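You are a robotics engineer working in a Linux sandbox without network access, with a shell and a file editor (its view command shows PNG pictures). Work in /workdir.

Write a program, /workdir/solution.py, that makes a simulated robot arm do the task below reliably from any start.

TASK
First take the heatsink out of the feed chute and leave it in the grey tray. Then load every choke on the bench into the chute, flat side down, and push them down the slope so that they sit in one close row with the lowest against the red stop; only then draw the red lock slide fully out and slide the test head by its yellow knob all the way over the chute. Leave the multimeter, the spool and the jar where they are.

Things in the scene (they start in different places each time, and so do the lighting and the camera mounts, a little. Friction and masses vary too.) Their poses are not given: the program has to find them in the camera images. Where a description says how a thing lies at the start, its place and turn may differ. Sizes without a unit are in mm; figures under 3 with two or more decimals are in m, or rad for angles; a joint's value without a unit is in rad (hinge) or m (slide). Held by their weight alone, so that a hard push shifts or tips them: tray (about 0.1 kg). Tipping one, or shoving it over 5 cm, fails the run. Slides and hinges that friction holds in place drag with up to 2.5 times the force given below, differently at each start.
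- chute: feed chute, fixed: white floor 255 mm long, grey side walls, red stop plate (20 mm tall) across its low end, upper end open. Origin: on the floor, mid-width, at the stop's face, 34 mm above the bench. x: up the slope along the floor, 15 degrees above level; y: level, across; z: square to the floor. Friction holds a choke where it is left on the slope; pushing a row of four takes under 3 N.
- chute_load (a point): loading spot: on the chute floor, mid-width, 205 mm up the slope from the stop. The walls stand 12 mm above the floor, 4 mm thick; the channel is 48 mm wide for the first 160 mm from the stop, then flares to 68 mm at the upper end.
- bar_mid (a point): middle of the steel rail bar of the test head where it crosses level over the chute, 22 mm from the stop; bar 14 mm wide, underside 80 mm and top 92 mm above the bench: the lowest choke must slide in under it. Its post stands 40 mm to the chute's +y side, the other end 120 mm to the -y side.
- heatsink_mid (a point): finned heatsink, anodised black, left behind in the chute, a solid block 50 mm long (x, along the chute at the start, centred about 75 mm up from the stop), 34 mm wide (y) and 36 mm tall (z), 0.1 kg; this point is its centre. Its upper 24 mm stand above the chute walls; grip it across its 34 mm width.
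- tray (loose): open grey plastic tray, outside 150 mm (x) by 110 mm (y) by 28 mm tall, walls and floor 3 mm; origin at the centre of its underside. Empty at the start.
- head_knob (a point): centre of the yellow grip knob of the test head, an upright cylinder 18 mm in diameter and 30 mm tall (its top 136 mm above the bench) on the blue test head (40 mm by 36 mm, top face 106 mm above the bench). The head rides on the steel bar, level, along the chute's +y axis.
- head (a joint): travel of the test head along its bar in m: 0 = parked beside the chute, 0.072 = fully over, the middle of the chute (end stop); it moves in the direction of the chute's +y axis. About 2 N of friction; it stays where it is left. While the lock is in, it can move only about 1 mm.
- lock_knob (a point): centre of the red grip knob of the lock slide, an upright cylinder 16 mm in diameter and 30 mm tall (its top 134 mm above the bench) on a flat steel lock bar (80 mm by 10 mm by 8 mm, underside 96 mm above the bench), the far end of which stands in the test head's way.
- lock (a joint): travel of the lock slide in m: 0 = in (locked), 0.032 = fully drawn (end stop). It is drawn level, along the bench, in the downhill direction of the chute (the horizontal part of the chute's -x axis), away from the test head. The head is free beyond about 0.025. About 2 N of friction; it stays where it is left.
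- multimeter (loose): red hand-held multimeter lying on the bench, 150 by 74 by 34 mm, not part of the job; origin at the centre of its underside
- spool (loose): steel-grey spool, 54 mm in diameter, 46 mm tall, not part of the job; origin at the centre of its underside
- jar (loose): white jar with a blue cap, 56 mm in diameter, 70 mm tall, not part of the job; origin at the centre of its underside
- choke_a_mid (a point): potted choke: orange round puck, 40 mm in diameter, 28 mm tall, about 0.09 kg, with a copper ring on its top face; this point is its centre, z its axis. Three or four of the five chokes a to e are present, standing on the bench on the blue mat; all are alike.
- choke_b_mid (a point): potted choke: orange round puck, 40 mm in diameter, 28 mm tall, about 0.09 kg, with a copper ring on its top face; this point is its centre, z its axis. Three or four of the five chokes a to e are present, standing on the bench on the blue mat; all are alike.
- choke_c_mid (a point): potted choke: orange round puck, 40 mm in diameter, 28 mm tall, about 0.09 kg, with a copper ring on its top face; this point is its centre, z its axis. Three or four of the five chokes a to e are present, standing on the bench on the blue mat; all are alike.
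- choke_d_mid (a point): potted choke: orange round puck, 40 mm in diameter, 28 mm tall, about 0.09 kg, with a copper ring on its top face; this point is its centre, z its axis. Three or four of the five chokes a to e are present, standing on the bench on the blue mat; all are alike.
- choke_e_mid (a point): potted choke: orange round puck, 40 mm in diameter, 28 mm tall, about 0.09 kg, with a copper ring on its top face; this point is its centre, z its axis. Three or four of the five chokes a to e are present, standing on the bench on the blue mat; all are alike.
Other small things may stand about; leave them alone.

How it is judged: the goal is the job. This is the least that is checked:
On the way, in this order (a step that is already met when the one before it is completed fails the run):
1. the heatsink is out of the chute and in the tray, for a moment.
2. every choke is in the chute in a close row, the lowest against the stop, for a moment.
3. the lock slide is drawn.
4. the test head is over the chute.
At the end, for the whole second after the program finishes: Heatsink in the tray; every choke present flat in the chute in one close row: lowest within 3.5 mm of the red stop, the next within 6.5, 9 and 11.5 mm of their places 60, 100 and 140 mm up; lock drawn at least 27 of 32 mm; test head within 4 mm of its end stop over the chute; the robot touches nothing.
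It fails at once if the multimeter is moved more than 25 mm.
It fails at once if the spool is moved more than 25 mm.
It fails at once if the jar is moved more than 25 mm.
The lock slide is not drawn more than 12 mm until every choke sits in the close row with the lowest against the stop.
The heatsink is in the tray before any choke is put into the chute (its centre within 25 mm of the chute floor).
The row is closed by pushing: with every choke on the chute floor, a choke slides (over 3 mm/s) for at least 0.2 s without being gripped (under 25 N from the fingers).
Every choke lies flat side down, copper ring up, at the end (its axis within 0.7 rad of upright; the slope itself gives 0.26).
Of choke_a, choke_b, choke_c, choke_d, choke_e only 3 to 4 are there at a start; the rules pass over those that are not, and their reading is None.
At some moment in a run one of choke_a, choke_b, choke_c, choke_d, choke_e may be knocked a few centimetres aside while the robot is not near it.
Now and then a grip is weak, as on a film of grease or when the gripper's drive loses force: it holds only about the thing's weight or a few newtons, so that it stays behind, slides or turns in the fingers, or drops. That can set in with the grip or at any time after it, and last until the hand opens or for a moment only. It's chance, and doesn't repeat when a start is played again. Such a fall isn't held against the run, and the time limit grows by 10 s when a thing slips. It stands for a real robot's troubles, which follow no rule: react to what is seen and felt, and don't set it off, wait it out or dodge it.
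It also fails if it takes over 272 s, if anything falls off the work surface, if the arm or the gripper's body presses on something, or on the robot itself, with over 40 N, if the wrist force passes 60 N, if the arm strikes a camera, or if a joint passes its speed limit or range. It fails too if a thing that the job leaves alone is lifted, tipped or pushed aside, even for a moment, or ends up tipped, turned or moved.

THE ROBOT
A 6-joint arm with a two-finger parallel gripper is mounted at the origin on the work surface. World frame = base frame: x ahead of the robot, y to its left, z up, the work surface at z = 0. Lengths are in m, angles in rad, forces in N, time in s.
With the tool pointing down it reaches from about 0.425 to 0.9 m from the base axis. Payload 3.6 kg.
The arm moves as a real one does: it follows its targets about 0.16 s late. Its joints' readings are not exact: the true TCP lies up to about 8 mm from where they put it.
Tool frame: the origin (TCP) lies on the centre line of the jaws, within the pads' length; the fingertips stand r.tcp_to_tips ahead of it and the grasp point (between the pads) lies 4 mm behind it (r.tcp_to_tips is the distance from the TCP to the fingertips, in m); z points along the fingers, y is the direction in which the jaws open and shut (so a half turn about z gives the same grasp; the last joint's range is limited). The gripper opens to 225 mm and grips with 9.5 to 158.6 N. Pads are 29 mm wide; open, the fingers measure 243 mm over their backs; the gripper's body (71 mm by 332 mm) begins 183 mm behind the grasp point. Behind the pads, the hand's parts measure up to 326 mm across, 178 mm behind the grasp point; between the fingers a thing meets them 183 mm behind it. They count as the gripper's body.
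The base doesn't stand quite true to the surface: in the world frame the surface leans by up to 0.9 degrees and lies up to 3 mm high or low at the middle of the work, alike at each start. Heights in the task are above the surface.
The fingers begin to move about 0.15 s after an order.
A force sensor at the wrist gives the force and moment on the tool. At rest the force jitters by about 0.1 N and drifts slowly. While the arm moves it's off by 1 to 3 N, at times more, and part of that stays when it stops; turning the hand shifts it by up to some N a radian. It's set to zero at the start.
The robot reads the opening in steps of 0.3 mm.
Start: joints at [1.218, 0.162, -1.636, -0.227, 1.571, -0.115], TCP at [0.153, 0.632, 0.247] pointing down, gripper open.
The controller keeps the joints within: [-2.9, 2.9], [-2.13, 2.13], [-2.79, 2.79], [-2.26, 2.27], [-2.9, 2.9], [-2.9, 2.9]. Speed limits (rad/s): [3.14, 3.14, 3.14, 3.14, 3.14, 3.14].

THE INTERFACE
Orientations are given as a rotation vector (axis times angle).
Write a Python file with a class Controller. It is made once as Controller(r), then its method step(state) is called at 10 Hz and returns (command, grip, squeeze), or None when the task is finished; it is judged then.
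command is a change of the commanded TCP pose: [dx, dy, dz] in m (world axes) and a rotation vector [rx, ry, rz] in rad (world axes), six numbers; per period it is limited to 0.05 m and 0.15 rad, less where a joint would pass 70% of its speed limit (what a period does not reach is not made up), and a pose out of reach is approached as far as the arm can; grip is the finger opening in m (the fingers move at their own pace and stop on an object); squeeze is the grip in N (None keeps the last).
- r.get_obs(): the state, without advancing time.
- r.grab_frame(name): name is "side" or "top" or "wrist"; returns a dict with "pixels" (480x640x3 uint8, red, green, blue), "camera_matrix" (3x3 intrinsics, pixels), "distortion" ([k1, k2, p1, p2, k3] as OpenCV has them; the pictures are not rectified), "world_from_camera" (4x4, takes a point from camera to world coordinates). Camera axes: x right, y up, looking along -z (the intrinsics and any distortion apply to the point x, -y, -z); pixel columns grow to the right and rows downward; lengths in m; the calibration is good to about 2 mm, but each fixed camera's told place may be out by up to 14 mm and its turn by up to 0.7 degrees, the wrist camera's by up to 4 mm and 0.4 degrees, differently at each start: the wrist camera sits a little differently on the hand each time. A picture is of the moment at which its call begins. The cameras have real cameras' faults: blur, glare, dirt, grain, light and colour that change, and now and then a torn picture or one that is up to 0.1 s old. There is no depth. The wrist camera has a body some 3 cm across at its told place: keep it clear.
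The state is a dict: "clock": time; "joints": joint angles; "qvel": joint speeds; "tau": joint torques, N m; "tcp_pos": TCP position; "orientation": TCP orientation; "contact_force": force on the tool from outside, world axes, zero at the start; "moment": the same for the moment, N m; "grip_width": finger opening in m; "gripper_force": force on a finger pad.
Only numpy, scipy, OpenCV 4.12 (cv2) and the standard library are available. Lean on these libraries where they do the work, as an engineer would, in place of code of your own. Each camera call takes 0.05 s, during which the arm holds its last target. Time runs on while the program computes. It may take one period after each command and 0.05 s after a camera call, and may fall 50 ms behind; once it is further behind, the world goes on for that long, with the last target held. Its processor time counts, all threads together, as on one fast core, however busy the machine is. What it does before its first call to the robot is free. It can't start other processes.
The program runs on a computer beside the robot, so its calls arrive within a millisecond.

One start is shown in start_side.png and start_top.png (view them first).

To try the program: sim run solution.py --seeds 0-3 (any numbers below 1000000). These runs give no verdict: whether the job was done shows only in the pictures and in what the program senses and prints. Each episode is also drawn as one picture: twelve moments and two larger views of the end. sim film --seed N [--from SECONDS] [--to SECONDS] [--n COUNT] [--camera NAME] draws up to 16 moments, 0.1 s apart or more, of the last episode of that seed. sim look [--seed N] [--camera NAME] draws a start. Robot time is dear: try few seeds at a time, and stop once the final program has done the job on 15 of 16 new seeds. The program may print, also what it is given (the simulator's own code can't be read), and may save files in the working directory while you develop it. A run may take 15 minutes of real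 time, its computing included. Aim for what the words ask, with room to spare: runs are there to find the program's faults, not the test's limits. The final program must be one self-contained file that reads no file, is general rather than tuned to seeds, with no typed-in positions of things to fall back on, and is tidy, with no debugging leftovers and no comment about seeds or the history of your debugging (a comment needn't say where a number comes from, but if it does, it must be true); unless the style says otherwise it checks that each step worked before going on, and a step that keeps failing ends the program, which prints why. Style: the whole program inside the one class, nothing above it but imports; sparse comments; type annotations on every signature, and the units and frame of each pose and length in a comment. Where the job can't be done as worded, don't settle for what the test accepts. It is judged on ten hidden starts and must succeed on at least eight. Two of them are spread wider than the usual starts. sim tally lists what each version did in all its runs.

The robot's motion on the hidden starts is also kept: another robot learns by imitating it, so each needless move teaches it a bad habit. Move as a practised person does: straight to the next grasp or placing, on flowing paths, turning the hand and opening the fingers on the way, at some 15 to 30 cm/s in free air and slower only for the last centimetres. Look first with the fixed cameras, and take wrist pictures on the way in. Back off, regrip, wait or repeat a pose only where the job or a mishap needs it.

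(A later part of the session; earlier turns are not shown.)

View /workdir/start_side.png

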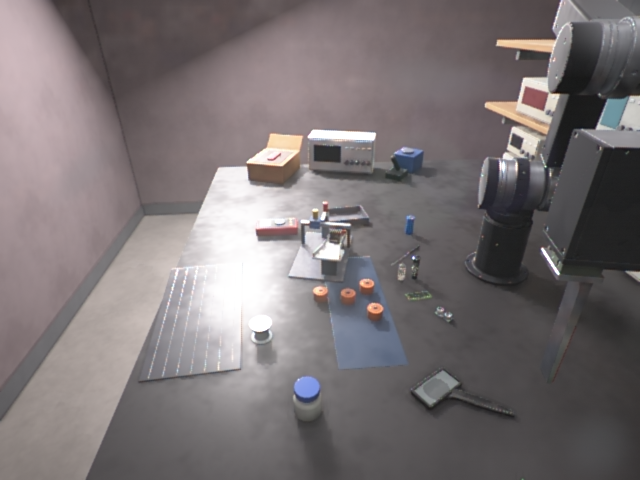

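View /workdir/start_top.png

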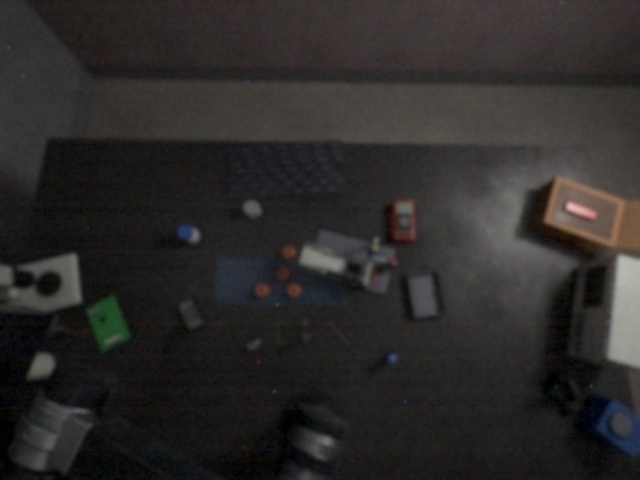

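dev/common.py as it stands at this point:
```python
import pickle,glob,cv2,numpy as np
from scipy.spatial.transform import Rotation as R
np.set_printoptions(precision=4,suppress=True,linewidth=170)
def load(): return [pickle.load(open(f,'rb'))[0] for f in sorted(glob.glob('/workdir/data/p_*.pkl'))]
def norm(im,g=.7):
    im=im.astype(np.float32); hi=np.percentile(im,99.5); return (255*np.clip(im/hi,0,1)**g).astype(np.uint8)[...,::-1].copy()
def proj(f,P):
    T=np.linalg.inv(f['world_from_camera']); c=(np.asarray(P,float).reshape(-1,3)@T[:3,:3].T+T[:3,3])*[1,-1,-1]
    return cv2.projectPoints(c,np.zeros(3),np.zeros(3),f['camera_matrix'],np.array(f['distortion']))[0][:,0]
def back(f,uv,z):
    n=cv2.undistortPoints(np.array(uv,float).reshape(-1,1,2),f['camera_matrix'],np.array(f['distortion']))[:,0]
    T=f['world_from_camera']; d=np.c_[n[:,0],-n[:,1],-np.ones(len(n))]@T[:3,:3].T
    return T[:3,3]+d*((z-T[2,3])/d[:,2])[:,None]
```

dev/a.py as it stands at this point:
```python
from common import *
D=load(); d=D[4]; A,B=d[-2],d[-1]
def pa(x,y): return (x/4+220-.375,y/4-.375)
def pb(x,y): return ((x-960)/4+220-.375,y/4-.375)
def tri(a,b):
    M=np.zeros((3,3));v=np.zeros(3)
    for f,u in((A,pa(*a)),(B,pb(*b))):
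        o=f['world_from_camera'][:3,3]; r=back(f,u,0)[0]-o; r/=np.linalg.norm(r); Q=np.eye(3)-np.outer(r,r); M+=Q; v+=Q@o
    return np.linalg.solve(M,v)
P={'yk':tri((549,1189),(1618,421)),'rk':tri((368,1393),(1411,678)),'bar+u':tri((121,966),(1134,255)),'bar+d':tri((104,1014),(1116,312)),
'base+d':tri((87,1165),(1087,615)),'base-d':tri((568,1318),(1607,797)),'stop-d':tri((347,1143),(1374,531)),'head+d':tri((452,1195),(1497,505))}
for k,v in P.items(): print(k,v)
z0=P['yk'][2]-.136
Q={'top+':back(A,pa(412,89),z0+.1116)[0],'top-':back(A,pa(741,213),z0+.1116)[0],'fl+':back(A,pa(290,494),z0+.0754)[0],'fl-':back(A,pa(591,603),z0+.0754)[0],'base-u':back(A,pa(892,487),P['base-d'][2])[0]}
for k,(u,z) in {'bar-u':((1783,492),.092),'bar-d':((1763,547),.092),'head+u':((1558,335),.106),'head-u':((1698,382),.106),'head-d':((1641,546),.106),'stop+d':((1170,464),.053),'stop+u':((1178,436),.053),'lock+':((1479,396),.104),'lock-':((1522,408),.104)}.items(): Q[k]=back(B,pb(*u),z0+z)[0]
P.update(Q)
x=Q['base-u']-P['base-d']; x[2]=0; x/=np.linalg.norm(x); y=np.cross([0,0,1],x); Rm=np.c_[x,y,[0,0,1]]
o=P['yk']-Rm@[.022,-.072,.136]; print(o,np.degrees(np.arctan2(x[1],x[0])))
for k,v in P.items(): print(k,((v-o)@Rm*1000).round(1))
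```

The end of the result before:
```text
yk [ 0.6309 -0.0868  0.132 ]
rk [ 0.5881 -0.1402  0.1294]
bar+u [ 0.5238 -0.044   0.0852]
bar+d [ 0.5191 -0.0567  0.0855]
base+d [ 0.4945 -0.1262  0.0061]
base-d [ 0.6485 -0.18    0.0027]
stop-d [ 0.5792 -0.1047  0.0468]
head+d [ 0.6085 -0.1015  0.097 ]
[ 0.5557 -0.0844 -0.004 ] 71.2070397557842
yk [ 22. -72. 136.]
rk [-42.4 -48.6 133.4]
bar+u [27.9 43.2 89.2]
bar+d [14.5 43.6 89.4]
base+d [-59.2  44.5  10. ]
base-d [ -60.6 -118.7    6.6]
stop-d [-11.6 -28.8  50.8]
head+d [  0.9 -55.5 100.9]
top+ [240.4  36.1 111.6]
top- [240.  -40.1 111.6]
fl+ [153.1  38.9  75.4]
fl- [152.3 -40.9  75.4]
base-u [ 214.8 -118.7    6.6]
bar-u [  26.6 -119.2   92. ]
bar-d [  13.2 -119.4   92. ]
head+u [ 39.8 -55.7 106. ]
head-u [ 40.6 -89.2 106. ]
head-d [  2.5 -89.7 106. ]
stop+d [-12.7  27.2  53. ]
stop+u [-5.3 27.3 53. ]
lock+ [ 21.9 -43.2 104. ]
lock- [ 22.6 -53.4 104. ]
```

```bash
cd /workdir; cat > dev/vis.py <<'E'
import cv2, numpy as np
from scipy.spatial.transform import Rotation
class V:
    GREY=(.33,.33,.33); RED=(1,-1,0); BLUE=(-1,0,1); AMBER=(.7,.3,-1)
    SLOPE=np.radians(15)
    def __init__(self):
        self.cam_fix=np.eye(4); self.mount=None
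    @staticmethod
    def pose(p,rv=(0,0,0)):
        T=np.eye(4); T[:3,:3]=cv2.Rodrigues(np.array(rv,float))[0]; T[:3,3]=p; return T
    @staticmethod
    def apply(T,P): return np.asarray(P,float)@T[:3,:3].T+T[:3,3]
    def view(self,f):
        img=cv2.GaussianBlur(f['pixels'].astype(np.float32),(0,0),.7)
        img/=max(np.percentile(img[:380:4,::4],99),8)
        v=dict(img=img,K=f['camera_matrix'],dist=np.array(f['distortion'],float),cam=f['world_from_camera'],free=np.ones((480,640),np.uint8))
        if f['name']=='wrist':
            st=f['st']; hand=self.pose(st['tcp_pos'],st['orientation'])
            v['cam']=v['cam']@self.cam_fix; v['hand']=hand; w=st['grip_width']/2; v['width']=2*w
            v['free'][376:]=0
            for sg in(1,-1):
                P=[(x,sg*(w+y),z) for x in(-.017,.017) for y,z in((-.002,.011),(.011,.011),(-.002,-.17),(.022,-.17))]
                cv2.fillConvexPoly(v['free'],cv2.convexHull(self.project(v,self.apply(hand,P)).astype(np.int32)),0)
            v['free'][352:,:]&=(abs(np.arange(640)-323)<w*2300)
        return v
    @staticmethod
    def project(v,P):
        c=(P-v['cam'][:3,3])@v['cam'][:3,:3]
        x,y=c[...,0]/-c[...,2],c[...,1]/c[...,2]
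        k1,k2,p1,p2,k3=v['dist']; r=np.minimum(x*x+y*y,1.3); g=1+r*(k1+r*(k2+r*k3)); K=v['K']
        return np.stack([K[0,0]*(x*g+2*p1*x*y+p2*(r+2*x*x))+K[0,2],K[1,1]*(y*g+p1*(r+2*y*y)+2*p2*x*y)+K[1,2]],-1)
    @staticmethod
    def outline(pts,colour,signed=True,drop=np.nan,step=.005,tag=0):
        rows=[]; pts=np.array(pts,float)
        for a,b in zip(pts,pts[1:]):
            L=np.linalg.norm(b-a); n=max(1,round(L/step))
            rows+=[[*(a+(b-a)*(i+.5)/n),*((b-a)/L),*colour,signed,drop,tag+len(rows)*0] for i in range(n)]
        return np.array(rows)
    @staticmethod
    def circle(x,y,z,r,n=24):
        a=np.linspace(0,2*np.pi,n+1); r/=np.cos(np.pi/n)
        return np.c_[x+r*np.cos(a),y+r*np.sin(a),np.full(n+1,z)]
    def visible(self,v,model,T,masked=True):
        m=model.copy(); eye=self.apply(np.linalg.inv(T),v['cam'][:3,3])-m[:,:3]
        side=(np.cross(m[:,3:6],(0,0,1))*eye).sum(1)>.04*np.linalg.norm(eye,axis=1)
        m[side,2]-=m[side,10]; m=m[np.isfinite(m[:,2])]
        uv=self.project(v,self.apply(T,m[:,:3])).round().astype(int)
        ok=((uv>5)&(uv<(634,474))).all(1)
        if masked: ok[ok]=v['free'][uv[ok,1],uv[ok,0]]>0
        return m[ok]
    def slopes(self,v,m,T,reach):
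        uv=self.project(v,self.apply(T,m[:,:3])); t=self.project(v,self.apply(T,m[:,:3]+1e-4*m[:,3:6]))-uv
        t/=np.linalg.norm(t,axis=1)[:,None]; n=np.c_[t[:,1],-t[:,0]]
        k=np.arange(-reach-2,reach+3.)
        prof=sum(cv2.remap(v['img'],(uv[:,None]+n[:,None]*k[:,None]+a*t[:,None]).astype(np.float32),None,cv2.INTER_LINEAR,borderMode=cv2.BORDER_REPLICATE) for a in(-1.5,0,1.5))/3
        prof=np.einsum('nkc,nc->nk',prof,m[:,6:9]); g=prof[:,2:]-prof[:,:-2]
        return uv,n,np.where(m[:,9:10]>0,g,abs(g))
    def fit(self,v,model,place,sigma,reaches=(6,3,2),masked=True,q0=None):
        sigma=np.array(sigma); q=np.zeros(len(sigma)) if q0 is None else np.array(q0,float)
        for reach in reaches:
            T=place(q); m=self.visible(v,model,T,masked)
            if len(m)<8: return q,0.,0
            uv,n,g=self.slopes(v,m,T,reach)
            k=np.arange(-reach,reach+1); mid=g[:,1:-1]
            peak=np.where((mid>=g[:,:-2])&(mid>g[:,2:]),mid,0)
            j=(peak*np.exp(-.7*(k/reach)**2)).argmax(1); i=np.arange(len(m))
            a,b,c=g[i,j],g[i,j+1],g[i,j+2]
            off=k[j]+np.clip(.5*(a-c)/np.minimum(a-2*b+c,-1e-9),-.5,.5)
            strength=np.clip(peak[i,j]/.06,0,1)**2
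            J=np.stack([((self.project(v,self.apply(place(q+d),m[:,:3]))-uv)*n).sum(1)*1e4 for d in np.eye(len(q))*1e-4],1)
            dq=np.zeros(len(q))
            for scale in np.geomspace(reach,max(.5,reach/4),5):
                w=strength/(1+((off-J@dq)/scale)**2)**2
                dq=np.linalg.solve(J.T@(J*w[:,None])+np.diag(sigma**-2.),J.T@(w*off)-q/sigma**2)
            q=q+dq
        res=off-J@dq; self.dbg=(m,uv,n,off,res,strength,J,w)
        return q,float(np.mean(strength*(abs(res)<1))),len(m)
    def pads(self,width):
        out=[]
        for sg in(1,-1):
            y=sg*width/2; pts=[(-.014,y,-.085),(-.014,y,.008),(.011,y,.008)]
            e=[self.outline(p[::sg],self.RED,drop=0,step=s,tag=t) for t,(p,s) in enumerate(((pts[:2],.004),(pts[1:],.0015)))]
            out+=e
        return np.vstack(out)
E
cat > dev/a.py <<'E'
from common import *
from vis import V
D=load(); ims=[]
for d in D:
  for f in (d[2],d[5],d[-4],d[-3],d[-2],d[-1]):
    s=V(); v=s.view(f); m=s.pads(v['width']); m[:,3:6]*=-1
    M=np.linalg.inv(v['hand'])@v['cam']
    pl=lambda q: v['cam']@np.linalg.inv(s.pose(q[:3],q[3:]))@np.linalg.inv(M)
    q,ql,n=s.fit(v,m,pl,[.003]*3+[.004]*3,(8,5,3,2),False)
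    tip=s.apply(np.linalg.inv(v['hand'])@pl(q),[0,0,.008])-[0,0,.008]
    print(round(v['width'],3),q*1000,round(ql,2),n,tip*1000, [np.median(s.dbg[4][(s.dbg[0][:,11]==t)&(s.dbg[0][:,1]*sg>0)]).round(2) for t in(0,1) for sg in (1,-1)])
    if f is d[2]:
        im=cv2.resize(norm(f['pixels']),None,fx=3,fy=3,interpolation=cv2.INTER_CUBIC)
        for u in s.project(v,s.apply(pl(q),m[:,:3])): cv2.circle(im,tuple(((u+.5)*3-.5).round().astype(int)),1,(0,255,0),-1)
        ims.append(im[750:1110,270:1700])
  print()
cv2.imwrite('pics/a.png',np.vstack(ims[:4]))
print([ (f['st']['joints'],np.degrees(np.arctan2(*R.from_rotvec(f['st']['orientation']).as_matrix()[1::-1,0]))) for f in (d[2],d[-1])])
E
python3 dev/a.py
```

View /workdir/pics/a.png

```text
0.225 [-2.4854  1.6783 -2.2893  1.518  -2.0515 -5.5253] 1.0 80 [-1.574   2.0076 -2.7501] [np.float64(0.1), np.float64(-0.05), np.float64(-0.02), np.float64(0.07)]
0.225 [-2.4818  1.6641 -2.2839  1.557  -2.085  -5.5991] 1.0 80 [-1.5728  1.9957 -2.7453] [np.float64(0.11), np.float64(-0.06), np.float64(-0.04), np.float64(0.07)]
0.1 [-2.4666  1.9476 -1.0595  1.5569 -2.4473 -3.4409] 0.96 80 [-2.121   1.8112 -1.6156] [np.float64(0.1), np.float64(-0.09), np.float64(-0.14), np.float64(0.27)]
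0.1 [-2.6438  2.008  -1.4491  1.1494 -2.6439 -3.4238] 0.91 80 [-1.9734  1.9289 -1.9703] [np.float64(0.19), np.float64(-0.1), np.float64(-0.07), np.float64(0.3)]
0.06 [-2.3163  1.5532 -1.3922  1.4184 -1.1935 -1.909 ] 1.0 80 [-1.6202  2.0028 -1.8367] [np.float64(0.13), np.float64(-0.12), np.float64(-0.03), np.float64(0.17)]
0.06 [-2.4114  2.1524 -1.1926  0.8394 -1.8072 -2.0901] 0.94 80 [-2.0799  1.9162 -1.7223] [np.float64(0.07), np.float64(-0.06), np.float64(-0.04), np.float64(0.14)]

0.225 [ 0.786   1.3082 -1.4794  0.836  -1.9679 -2.9941] 1.0 80 [-1.2019 -1.3084 -1.8224] [np.float64(0.01), np.float64(-0.04), np.float64(-0.05), np.float64(0.07)]
0.225 [ 0.804   1.3048 -1.4586  0.9002 -1.8668 -3.0627] 1.0 80 [-1.2225 -1.2938 -1.8069] [np.float64(0.02), np.float64(-0.03), np.float64(-0.02), np.float64(0.12)]
0.1 [ 1.1925  1.5023 -2.5137  0.3809 -0.1808  0.1328] 0.97 80 [-1.0166 -1.2502 -2.821 ] [np.float64(-0.01), np.float64(0.0), np.float64(0.05), np.float64(0.04)]
0.1 [ 1.0078  1.477  -1.3068  0.284  -1.0616 -0.1168] 0.96 80 [-1.2325 -1.3284 -1.6338] [np.float64(-0.02), np.float64(-0.03), np.float64(-0.02), np.float64(0.02)]
0.06 [ 0.9233  2.0756 -0.155   0.7865 -2.8064 -1.6457] 0.94 80 [-2.2247 -1.7389 -0.701 ] [np.float64(0.19), np.float64(-0.11), np.float64(-0.1), np.float64(0.17)]
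0.06 [ 0.9392  1.7659  0.1187  0.9182 -2.7109 -0.5069] 0.96 80 [-2.0175 -1.7569 -0.3759] [np.float64(-0.08), np.float64(-0.06), np.float64(-0.03), np.float64(0.06)]

0.225 [-1.4796 -0.2042 -3.5687  0.8128 -1.1435 -3.2075] 1.0 80 [ 0.751   1.2114 -3.5117] [np.float64(0.03), np.float64(-0.05), np.float64(-0.02), np.float64(0.04)]
0.225 [-1.4922 -0.1947 -3.5678  0.8068 -1.1819 -3.1836] 1.0 80 [ 0.7434  1.2118 -3.5124] [np.float64(0.04), np.float64(-0.05), np.float64(-0.05), np.float64(0.04)]
0.1 [-1.4099  0.0198 -3.1087  0.3868 -1.5337 -1.5106] 0.97 80 [ 0.5571  0.9814 -3.0746] [np.float64(0.06), np.float64(-0.02), np.float64(0.03), np.float64(0.09)]
0.1 [-1.37    0.0897 -4.8775  0.6864 -0.1432 -1.0412] 0.85 80 [ 0.7968  1.3528 -4.8386] [np.float64(0.07), np.float64(-0.14), np.float64(0.06), np.float64(0.1)]
0.06 [-1.4854  0.548  -2.2684 -0.0665 -1.9636 -1.4468] 0.84 80 [-0.0126  0.9241 -2.332 ] [np.float64(0.05), np.float64(-0.09), np.float64(-0.02), np.float64(0.17)]
0.06 [-1.4316 -0.0178 -2.961   0.2005 -1.6291 -1.8392] 1.0 80 [ 0.6144  0.9819 -2.9055] [np.float64(0.05), np.float64(-0.09), np.float64(0.0), np.float64(0.25)]

0.225 [-1.9486  2.0784 -0.3931  1.0603  1.8122  1.5717] 1.0 80 [-2.2473  2.4624 -0.9423] [np.float64(-0.03), np.float64(0.0), np.float64(0.02), np.float64(-0.02)]
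0.225 [-1.9476  2.0929 -0.3759  1.059   1.8229  1.5506] 1.0 80 [-2.2649  2.4654 -0.9287] [np.float64(-0.02), np.float64(0.0), np.float64(0.0), np.float64(-0.02)]
0.1 [-1.7411  2.0236 -0.0066  1.7058  1.497   0.4704] 0.93 80 [-2.4706  2.1884 -0.6146] [np.float64(-0.17), np.float64(-0.01), np.float64(0.06), np.float64(0.0)]
0.1 [-1.651   2.0993 -0.6349  0.9456  2.5658 -0.2003] 0.9 80 [-2.1825  2.4425 -1.1711] [np.float64(0.22), np.float64(-0.02), np.float64(-0.0), np.float64(0.06)]
0.06 [-1.981   2.9531 -0.7989  1.5827  0.1769 -0.7699] 0.92 80 [-3.1644  2.0577 -1.5852] [np.float64(0.03), np.float64(-0.06), np.float64(0.02), np.float64(0.14)]
0.06 [-1.836   2.642  -0.0171  1.3812  0.697  -0.4366] 0.84 80 [-2.9768  2.0628 -0.7337] [np.float64(-0.06), np.float64(-0.07), np.float64(-0.0), np.float64(0.06)]

0.225 [-1.8221 -1.8045  0.6847  0.1254 -1.0139 -5.4043] 1.0 80 [1.5626 1.6326 1.0539] [np.float64(0.05), np.float64(-0.05), np.float64(-0.04), np.float64(0.05)]
0.225 [-1.8136 -1.815   0.7288  0.1227 -1.0233 -5.4642] 1.0 80 [1.5638 1.6224 1.0994] [np.float64(0.05), np.float64(-0.06), np.float64(-0.05), np.float64(0.05)]
0.1 [-2.502  -2.4247  0.7948 -0.6358 -4.219  -5.2386] 0.97 80 [2.3695 1.3188 1.3634] [np.float64(0.24), np.float64(-0.22), np.float64(-0.28), np.float64(0.26)]
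0.1 [-1.5596 -1.217  -1.5373 -0.7902  0.116  -1.5998] 1.0 80 [ 1.7571  1.6316 -1.1573] [np.float64(0.36), np.float64(-0.04), np.float64(-0.03), np.float64(0.12)]
0.06 [-1.587  -1.4136  0.968  -0.8812 -1.2964 -1.7908] 0.99 80 [1.4207 1.2286 1.3348] [np.float64(0.13), np.float64(-0.11), np.float64(-0.39), np.float64(0.29)]
0.06 [-1.6157 -1.1889 -1.7974 -1.061  -0.4758 -1.2024] 0.8 80 [ 1.8672  1.498  -1.3936] [np.float64(0.18), np.float64(-0.08), np.float64(-1.18), np.float64(0.13)]

0.225 [-2.2663 -3.1294  0.0843 -0.963   0.8679  0.6282] 0.96 80 [3.3172 2.518  0.8643] [np.float64(-0.01), np.float64(0.06), np.float64(0.03), np.float64(-0.12)]
0.225 [-2.2835 -3.1342  0.0971 -0.9466  0.8868  0.6327] 0.96 80 [3.3141 2.541  0.8764] [np.float64(-0.01), np.float64(0.02), np.float64(0.03), np.float64(-0.18)]
0.1 [-2.436  -3.3092  1.4085 -0.7245 -0.5012 -0.6519] 0.98 80 [3.1279 2.2941 2.1728] [np.float64(0.02), np.float64(-0.01), np.float64(-0.06), np.float64(-0.05)]
0.1 [-2.2301 -2.9762  0.8274 -2.0959  0.7208 -1.14  ] 0.95 80 [3.336  2.4747 1.6554] [np.float64(0.06), np.float64(0.02), np.float64(-0.08), np.float64(-0.01)]
0.06 [-2.1282 -2.4456  1.7746 -0.7883  0.9948  0.0646] 0.79 80 [2.224  2.4326 2.3459] [np.float64(-0.02), np.float64(-0.13), np.float64(-0.08), np.float64(-0.17)]
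0.06 [-2.0446 -2.3658  2.1805 -1.1227  1.0712 -0.3264] 0.96 80 [2.155  2.3817 2.7541] [np.float64(0.03), np.float64(-0.04), np.float64(-0.14), np.float64(-0.08)]

[(array([ 1.2177,  0.1618, -1.6363, -0.2264,  1.5708, -0.1153]), np.float64(76.37412035251413)), (array([-0.4832,  0.1354, -1.8379, -0.4028,  1.5724, -2.0543]), np.float64(90.0186240104844))]
```

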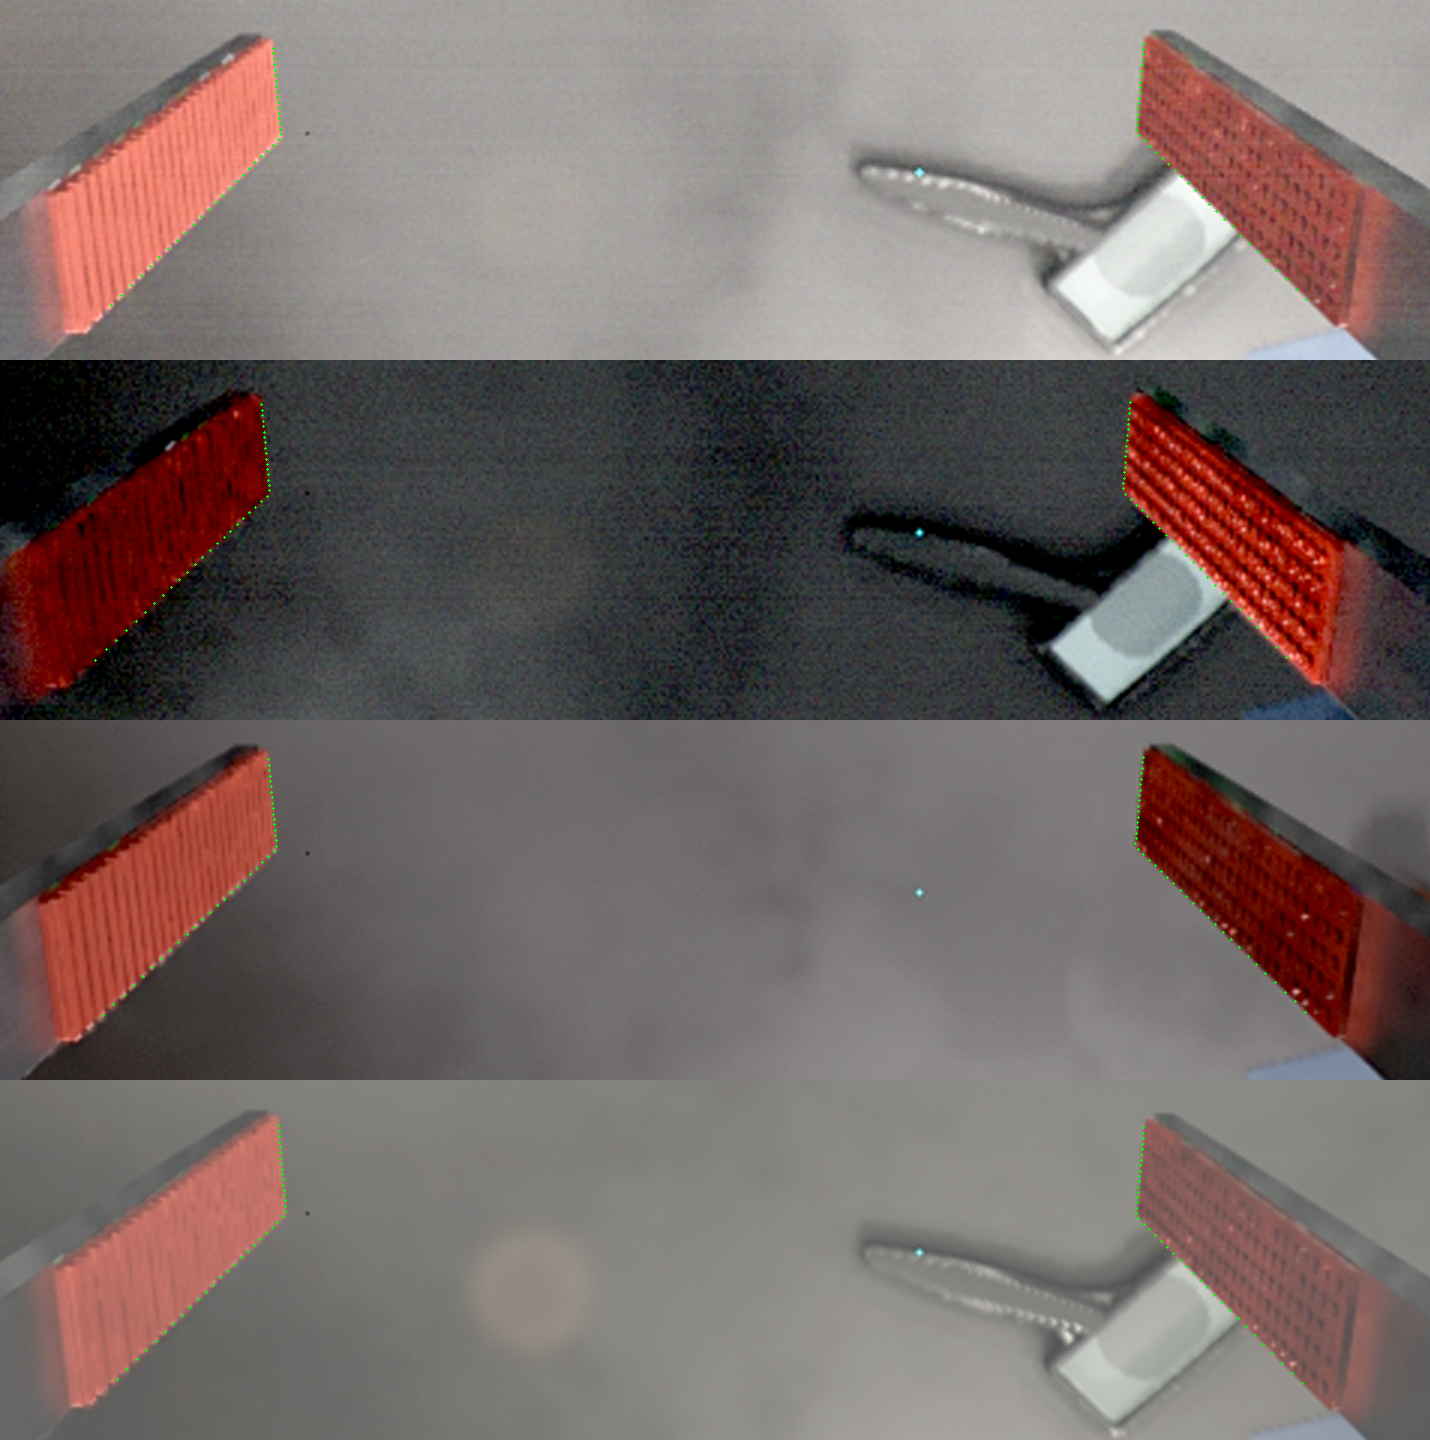

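```bash
cd /workdir; cat >> dev/vis.py <<'E'
    def calibrate(self,f):
        v=self.view(f); m=self.pads(v['width']); m[:,3:6]*=-1
        M=np.linalg.inv(v['hand'])@v['cam']
        pl=lambda q: v['cam']@np.linalg.inv(self.pose(q[:3],q[3:]))@np.linalg.inv(M)
        q,ql,n=self.fit(v,m,pl,[.003]*3+[.004]*3,(8,5,3,2),False)
        self.cam_fix=self.pose(q[:3],q[3:])
    def slope(self,s,y=0,n=0):
        c,sn=np.cos(self.SLOPE),np.sin(self.SLOPE)
        return np.array([s*c-n*sn,y,.034+s*sn+n*c])
    def fixture(self):
        S=lambda s,y,n:self.slope(s/1e3,y/1e3,n/1e3); M=lambda *p:np.array(p)/1e3
        G=self.GREY
        E=[('fl-',[S(162,-40,0),S(225,-40,0)],G,1),('fl+',[S(225,40,0),S(162,40,0)],G,1),
           ('end',[S(255,-30,0),S(255,30,0)],G,1),('st-',[S(160,-31,0),S(160,-39,0)],G,1),('st+',[S(160,39,0),S(160,31,0)],G,1),
           ('w-',[S(45,-28,12),S(155,-28,12)],G,0),('w+',[S(155,28,12),S(45,28,12)],G,0),
           ('baru',[M(28,-35,92),M(28,42,92)],G,0),('bard',[M(14,42,92),M(14,-35,92)],G,0),('bar+',[M(27,43,92),M(15,43,92)],G,0),
           ('bar-',[M(15,-120,92),M(27,-120,92)],G,0),('baru2',[M(28,-119,92),M(28,-100,92)],G,0),('bard2',[M(14,-100,92),M(14,-119,92)],G,0),
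           ('stopd',[S(-6,26,20),S(-6,-26,20)],self.RED,1),
           ('base-',[M(-58,-120,8),M(0,-120,8)],G,1),('base-2',[M(60,-120,8),M(212,-120,8)],G,1),('based',[M(-60,42,8),M(-60,-118,8)],G,1),
           ('base+',[M(0,44,8),M(-58,44,8)],G,1),('baseu',[M(215,-118,8),M(215,-60,8)],G,1),
           ('hu',[M(41,-88,106),M(41,-56,106)],self.BLUE,1),('h+',[M(39,-54,106),M(3,-54,106)],self.BLUE,1),('hd',[M(1,-56,106),M(1,-88,106)],self.BLUE,1),('h-',[M(3,-90,106),M(39,-90,106)],self.BLUE,1),
           ('yk',self.circle(.021,-.072,.136,.009,12),self.AMBER,1),('rk',self.circle(-.043,-.048,.134,.008,12),self.RED,1)]
        self.names=[e[0] for e in E]
        return np.vstack([self.outline(p,c,s,tag=i,step=.004) for i,(_,p,c,s) in enumerate(E)])
    def rectify(self,v,img,xs,ys,z):
        X,Y=np.meshgrid(xs,ys)
        return cv2.remap(img,self.project(v,np.stack([X,Y,X*0+z],-1)).astype(np.float32),None,cv2.INTER_LINEAR,borderMode=cv2.BORDER_REPLICATE)
    def top_fixture(self,v):
        img=v['img']; r,g,b=cv2.split(img); lum=(r+g+b)/3
        def hat(a,k): return cv2.morphologyEx(a,cv2.MORPH_TOPHAT,np.ones((k,k),np.uint8))
        res=.004; xs=np.arange(.25,1.1,res); ys=np.arange(-.65,.65,res)
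        S=self.slope
        def unit(a): return np.clip(a/max(np.percentile(a,99.7),1e-3),0,1)
        white=hat(lum,25)
        feats=[(white,.085,[(*S(s,y)[:2],1/8) for s in(.13,.165,.2,.235) for y in(-.016,.016)]+[(*S(s,y)[:2],-1/12) for s,y in((.275,-.02),(.275,.02),(.24,.06),(.24,-.06),(.2,.06),(.2,-.06))]),
               (hat(r-np.maximum(g,b),9),.053,[(-.008,y,.15) for y in(-.015,0,.015)]),
               (hat(r-np.maximum(g,b),9),.13,[(-.043,-.048,.3)]),
               (hat(np.minimum(r,g)-b,9),.13,[(.021,-.072,.4)])]
        maps=[(unit(self.rectify(v,a,xs,ys,z)),p) for a,z,p in feats]
        best=(-9,)
        pad=75
        for yaw in np.radians(np.arange(0,360,4)):
            c,s=np.cos(yaw),np.sin(yaw); sc=0
            for a,pts in maps:
                for x,y,w in pts:
                    i,j=round((s*x+c*y)/res),round((c*x-s*y)/res)
                    sc=sc+w*a[pad+i:-pad+i,pad-30+j if 0 else pad+j:-pad+j]
            i,j=np.unravel_index(sc.argmax(),sc.shape)
            if sc[i,j]>best[0]: best=(sc[i,j],xs[j+pad],ys[i+pad],yaw)
        return best
    def shift_search(self,v,model,place,reach,yaws):
        best=(-1,)
        gx=cv2.Sobel(v['img'],cv2.CV_32F,1,0,scale=.25); gy=cv2.Sobel(v['img'],cv2.CV_32F,0,1,scale=.25)
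        k=np.arange(-reach,reach+1)
        for yaw in yaws:
            T=place(np.array([0,0,0,yaw])); m=self.visible(v,model,T)[::2]
            uv=self.project(v,self.apply(T,m[:,:3])); t=self.project(v,self.apply(T,m[:,:3]+1e-4*m[:,3:6]))-uv
            t/=np.linalg.norm(t,axis=1)[:,None]; sc=np.zeros((len(k),len(k)),np.float32)
            for (a,b),(tx,ty),row in zip(uv,t,m):
                g=(cv2.getRectSubPix(gx[...,0],sc.shape,(a,b)))
E
cat > dev/a.py <<'E'
from common import *
from vis import V
import time
D=load(); ims=[]
for d in D:
    s=V(); s.calibrate(d[2]); m=s.fixture(); v=s.view(d[1]); t=time.time(); b=s.top_fixture(v); print(b,time.time()-t)
    T0=s.pose([b[1],b[2],0],[0,0,b[3]])
    for f in d[-2:]:
        v=s.view(f); pl=lambda q:T0@s.pose([.1,0,.06])@s.pose(q[:3],[0,0,q[3]])@s.pose([-.1,0,-.06])
        q,ql,n=s.fit(v,m,pl,[.02,.02,.003,.05],(20,14,10,6,3,2))
        T0=pl(q);print(q,ql,n,T0[:3,3])
        im=cv2.resize(norm(f['pixels']),None,fx=2,fy=2,interpolation=cv2.INTER_CUBIC)
        for u in s.project(v,s.apply(T0,s.dbg[0][:,:3])): cv2.circle(im,tuple(((u+.5)*2-.5).round().astype(int)),1,(0,255,0),-1)
        if f is d[-2]: ims.append(im[:760,400:1040])
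cv2.imwrite('pics/a.png',np.vstack([np.hstack(ims[:3]),np.hstack(ims[3:6])]))
E
python3 dev/a.py
```

View /workdir/pics/a.png

```text
(np.float32(1.8112298), np.float64(0.5500000000000003), np.float64(-0.1819999999999996), np.float64(1.2566370614359172)) 0.04363083839416504
[ 0.0024  0.0128 -0.0023 -0.047 ] 0.6224033785678248 150 [ 0.5341 -0.1742 -0.0023]
[ 0.0018 -0.001   0.0035 -0.0083] 0.6564672712445879 261 [ 0.5349 -0.1726  0.0012]
(np.float32(2.0239983), np.float64(0.5780000000000003), np.float64(-0.045999999999999486), np.float64(1.53588974175501)) 0.033149003982543945
[-0.0131 -0.0053 -0.0039 -0.0015] 0.6130289408506095 243 [ 0.5827 -0.0593 -0.0039]
[-0.0014  0.0007  0.0016  0.0041] 0.8368453505384689 157 [ 0.5823 -0.0607 -0.0023]
(np.float32(1.9709402), np.float64(0.6180000000000003), np.float64(-0.0619999999999995), np.float64(1.3962634015954636)) 0.037316322326660156
[ 0.0117  0.0093 -0.0044  0.0048] 0.6744186046511628 258 [ 0.6113 -0.049  -0.0044]
[-0.0002  0.0005  0.0011  0.0085] 0.7404686808413422 111 [ 0.6117 -0.0492 -0.0033]
(np.float32(1.9802595), np.float64(0.5940000000000003), np.float64(-0.10599999999999954), np.float64(1.2566370614359172)) 0.03655433654785156
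[-0.0034  0.0182 -0.0059 -0.0186] 0.6515561410765184 219 [ 0.5739 -0.103  -0.0059]
[0.0008 0.001  0.0044 0.0023] 0.7228423590372218 215 [ 0.5734 -0.102  -0.0015]
(np.float32(2.04038), np.float64(0.5500000000000003), np.float64(-0.08999999999999952), np.float64(1.2566370614359172)) 0.036853790283203125
[ 0.0042 -0.0049 -0.0058 -0.0306] 0.6533693786220445 233 [ 0.553  -0.0865 -0.0058]
[0.0004 0.0003 0.004  0.0113] 0.7092178475265656 201 [ 0.554  -0.0864 -0.0018]
(np.float32(1.9006411), np.float64(0.5660000000000003), np.float64(-0.13799999999999957), np.float64(1.3264502315156905)) 0.03614497184753418
[ 0.0031  0.0011 -0.0043 -0.024 ] 0.6011669802025843 215 [ 0.5633 -0.1341 -0.0043]
[ 0.0016 -0.0006 -0.0034  0.0062] 0.6390810536772116 262 [ 0.565  -0.1329 -0.0077]
```

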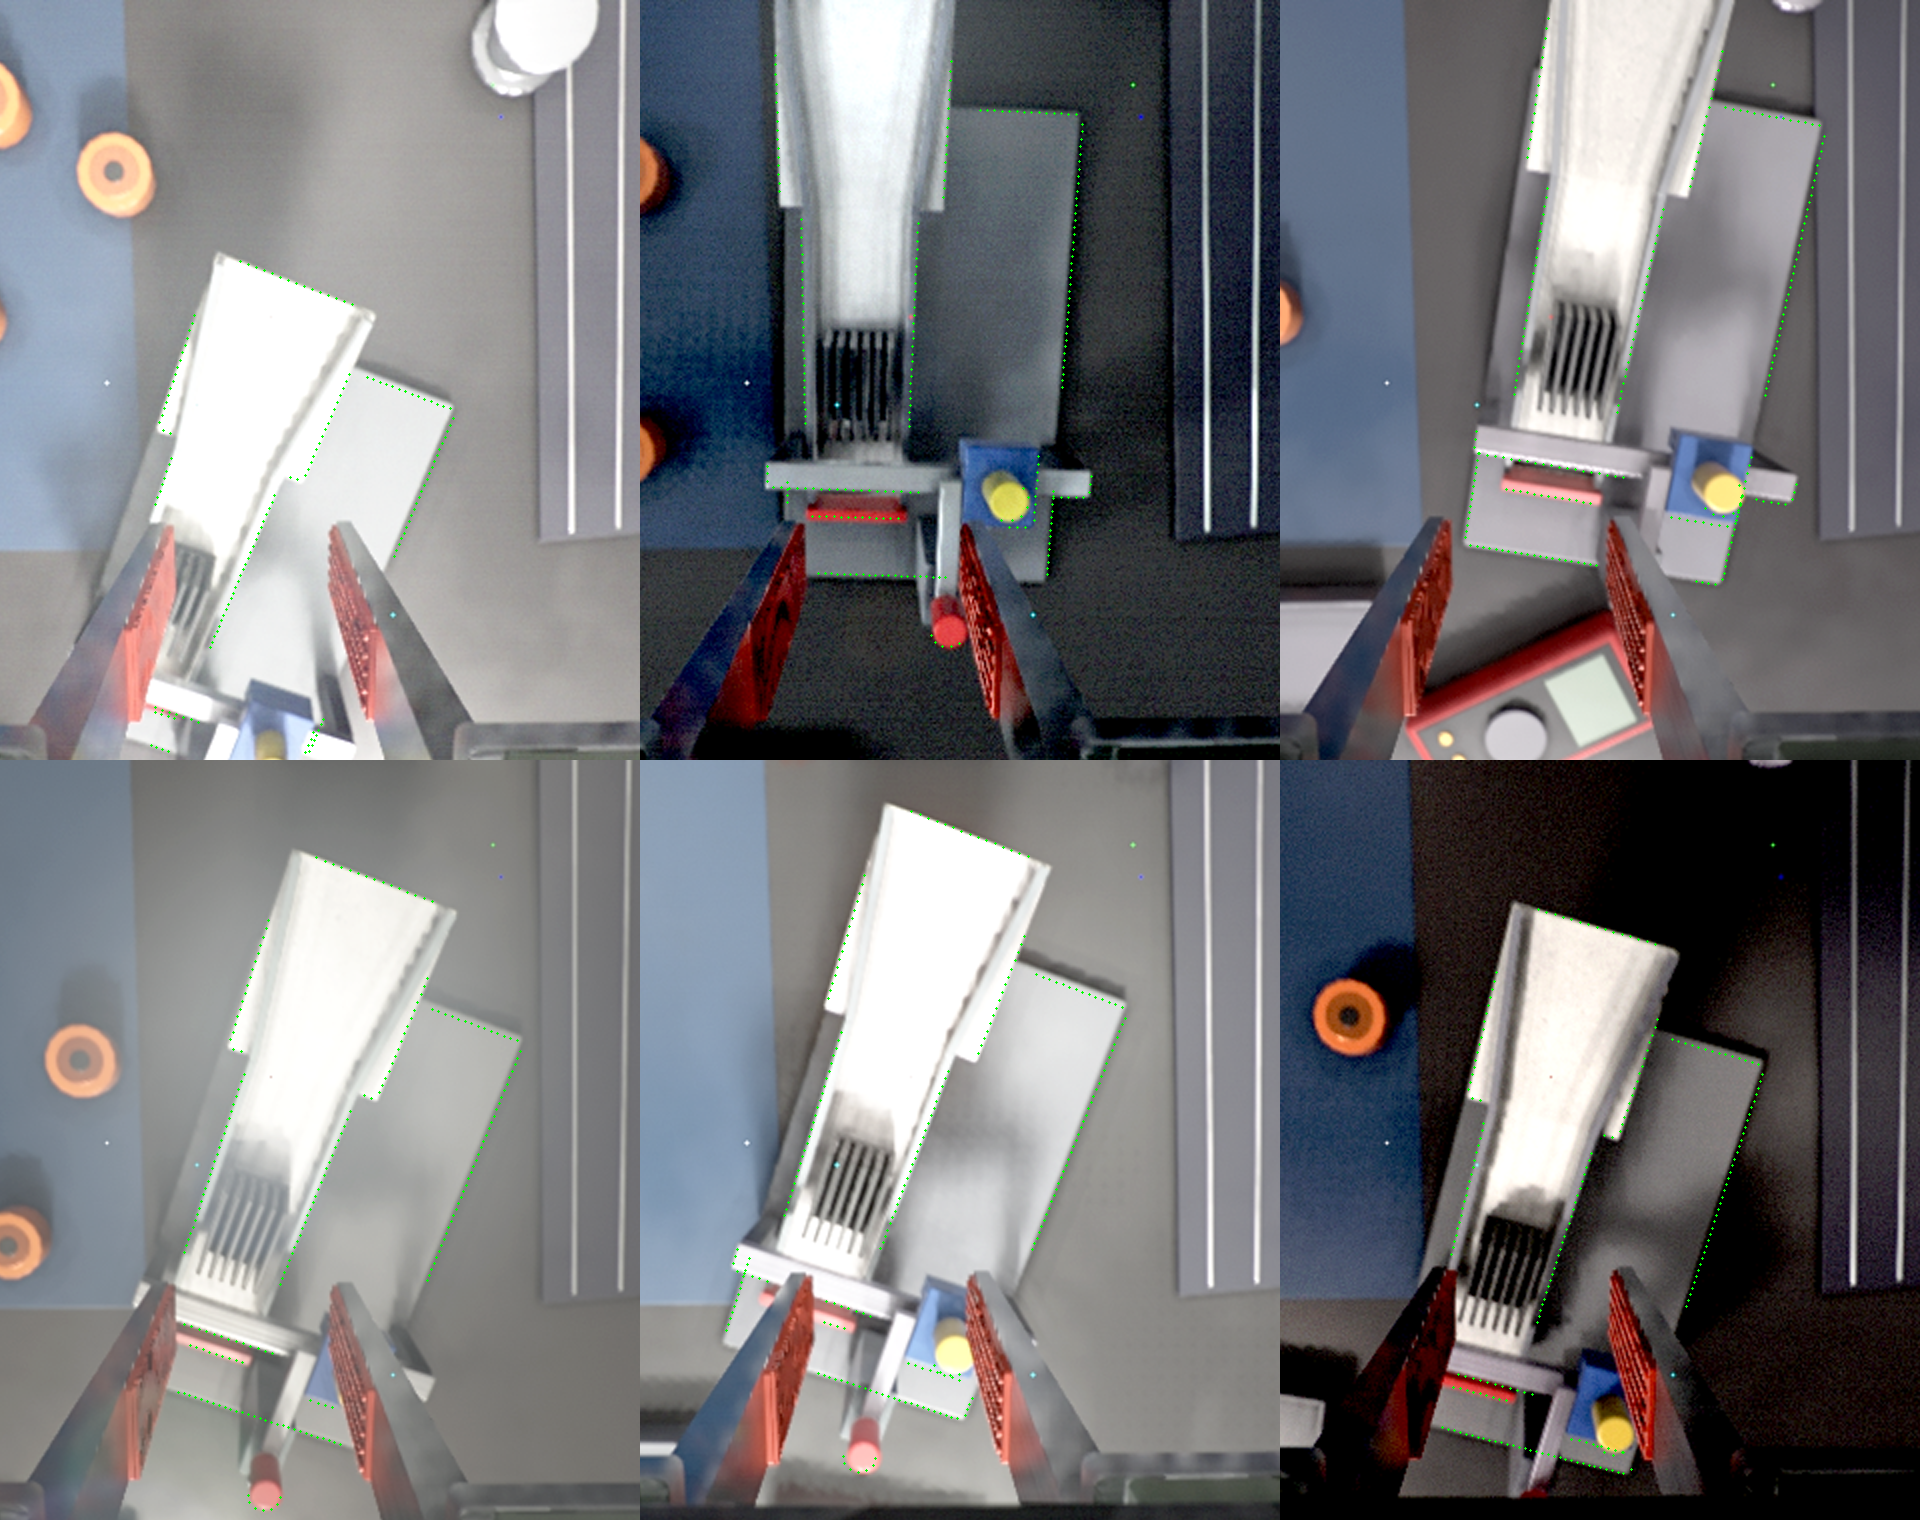

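```bash
cd /workdir; cat > dev/bundle.py <<'E'
from common import *
from vis import V
D=load()
s0=V(); m0=s0.fixture(); names=s0.names; ne=len(names); tag=m0[:,11].astype(int)
out=np.cross(m0[:,3:6],(0,0,1))
base=np.array([names[t].startswith('base') for t in tag]); yk=tag==names.index('yk'); rk=tag==names.index('rk')
def deform(e):
    d=out*e[tag][:,None]; d[base,2]+=e[ne]; d[yk,:2]+=e[ne+1:ne+3]; d[rk,:2]+=e[ne+3:ne+5]; return d
NE=ne+5; e=np.zeros(NE); S=[]
for d in D:
    s=V(); s.calibrate(d[2]); b=s.top_fixture(s.view(d[1])); T0=s.pose([b[1],b[2],0],[0,0,b[3]])
    vs=[s.view(f) for f in (d[-3],d[-2],d[-1])]
    pl=lambda q:T0@s.pose([.1,0,.06])@s.pose(q[:3],[0,0,q[3]])@s.pose([-.1,0,-.06])
    q,_,_=s.fit(vs[1],m0,pl,[.02,.02,.003,.05],(20,14,10,6,3,2)); S.append([s,vs,pl(q)])
prior=np.r_[[.0003 if n in('end','w-','w+','yk','rk') else .005 for n in names],[.005]*5]
for it in range(12):
    A=[];B=[];W=[];TG=[]
    m=m0.copy(); m[:,:3]+=deform(e); m=np.c_[m,np.arange(len(m))]
    for k,(s,vs,T) in enumerate(S):
        for v in vs:
            s.fit(v,m,lambda q:T@s.pose([q[0],0,0]),[1e-7],(4 if it<6 else 2,)); mm,uv,n,off,res,st,_,_=s.dbg; ix=mm[:,-1].astype(int)
            J=np.zeros((len(mm),NE+6*len(S)))
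            for j in range(NE): J[:,j]=((s.project(v,s.apply(T,mm[:,:3]+deform(np.eye(NE)[j]*1e-4)[ix]))-uv)*n).sum(1)*1e4
            for j in range(6): dd=np.eye(6)[j]*1e-4; J[:,NE+6*k+j]=((s.project(v,s.apply(T@s.pose(dd[:3],dd[3:]),mm[:,:3]))-uv)*n).sum(1)*1e4
            A.append(J);B.append(off);W.append(st/(1+(off/(2 if it<6 else .8))**2)**2);TG.append(tag[ix])
    A=np.vstack(A);B=np.concatenate(B);W=np.concatenate(W);TG=np.concatenate(TG)
    P=np.r_[prior**-2,np.ones(6*len(S))]
    x=np.linalg.solve(A.T@(A*W[:,None])+np.diag(P),A.T@(W*B)-P*np.r_[e,np.zeros(6*len(S))]); e+=x[:NE]
    for k in range(len(S)): dd=x[NE+6*k:NE+6*k+6]; S[k][2]=S[k][2]@s0.pose(dd[:3],dd[3:])
for i,n in enumerate(names): print(n,round(e[i]*1e3,2),(TG==i).sum(),np.mean(abs(B[TG==i])<1).round(2),np.median(abs(B[TG==i])).round(2),W[TG==i].mean().round(2))
print(e[ne:]*1e3)
for s,vs,T in S: print(T[:3,3],T[:3,2])
E
python3 dev/bundle.py 2>&1 | grep -v -i warn
```

```text
  return _methods._mean(a, axis=axis, dtype=dtype,
  ret = ret.dtype.type(ret / rcount)
  for i,n in enumerate(names): print(n,round(e[i]*1e3,2),(TG==i).sum(),np.mean(abs(B[TG==i])<1).round(2),np.median(abs(B[TG==i])).round(2),W[TG==i].mean().round(2))
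fl- 1.0 146 0.95 0.17 0.75
fl+ 1.21 119 1.0 0.23 0.73
end -0.04 75 0.6 0.32 0.54
st- 3.5 6 0.33 1.23 0.37
st+ 4.52 16 0.81 0.55 0.44
w- 0.24 347 0.83 0.34 0.6
w+ 0.24 260 0.8 0.39 0.56
baru -0.56 95 0.96 0.32 0.66
bard 0.94 100 0.99 0.21 0.76
bar+ 1.06 27 1.0 0.27 0.71
bar- 0.41 25 0.76 0.32 0.65
baru2 -0.28 30 1.0 0.13 0.95
bard2 0.81 15 1.0 0.1 0.96
stopd 0.54 78 1.0 0.25 0.72
base- 0.64 118 0.81 0.25 0.63
base-2 1.15 441 0.87 0.43 0.59
based -1.96 297 0.87 0.11 0.78
base+ 0.56 115 0.96 0.18 0.72
baseu 7.01 98 0.71 0.77 0.39
hu -0.79 48 0.9 0.18 0.79
h+ 0.0 0 nan nan nan
hd 0.62 47 0.77 0.29 0.61
h- -0.03 76 0.74 0.3 0.56
yk 0.22 67 0.85 0.29 0.67
rk -0.04 66 0.83 0.39 0.6
[-2.269  -2.143   0.1753 -2.4984 -0.0675]
[ 0.533  -0.1761 -0.0026] [0.026  0.0352 0.999 ]
[ 0.5818 -0.063  -0.0046] [0.0161 0.0416 0.999 ]
[ 0.6113 -0.0515 -0.0045] [0.0236 0.0391 0.999 ]
[ 0.5728 -0.1046 -0.0044] [0.0251 0.0402 0.9989]
[ 0.5525 -0.0886 -0.003 ] [0.0292 0.0384 0.9988]
[ 0.5625 -0.1361 -0.004 ] [0.0249 0.0416 0.9988]
```

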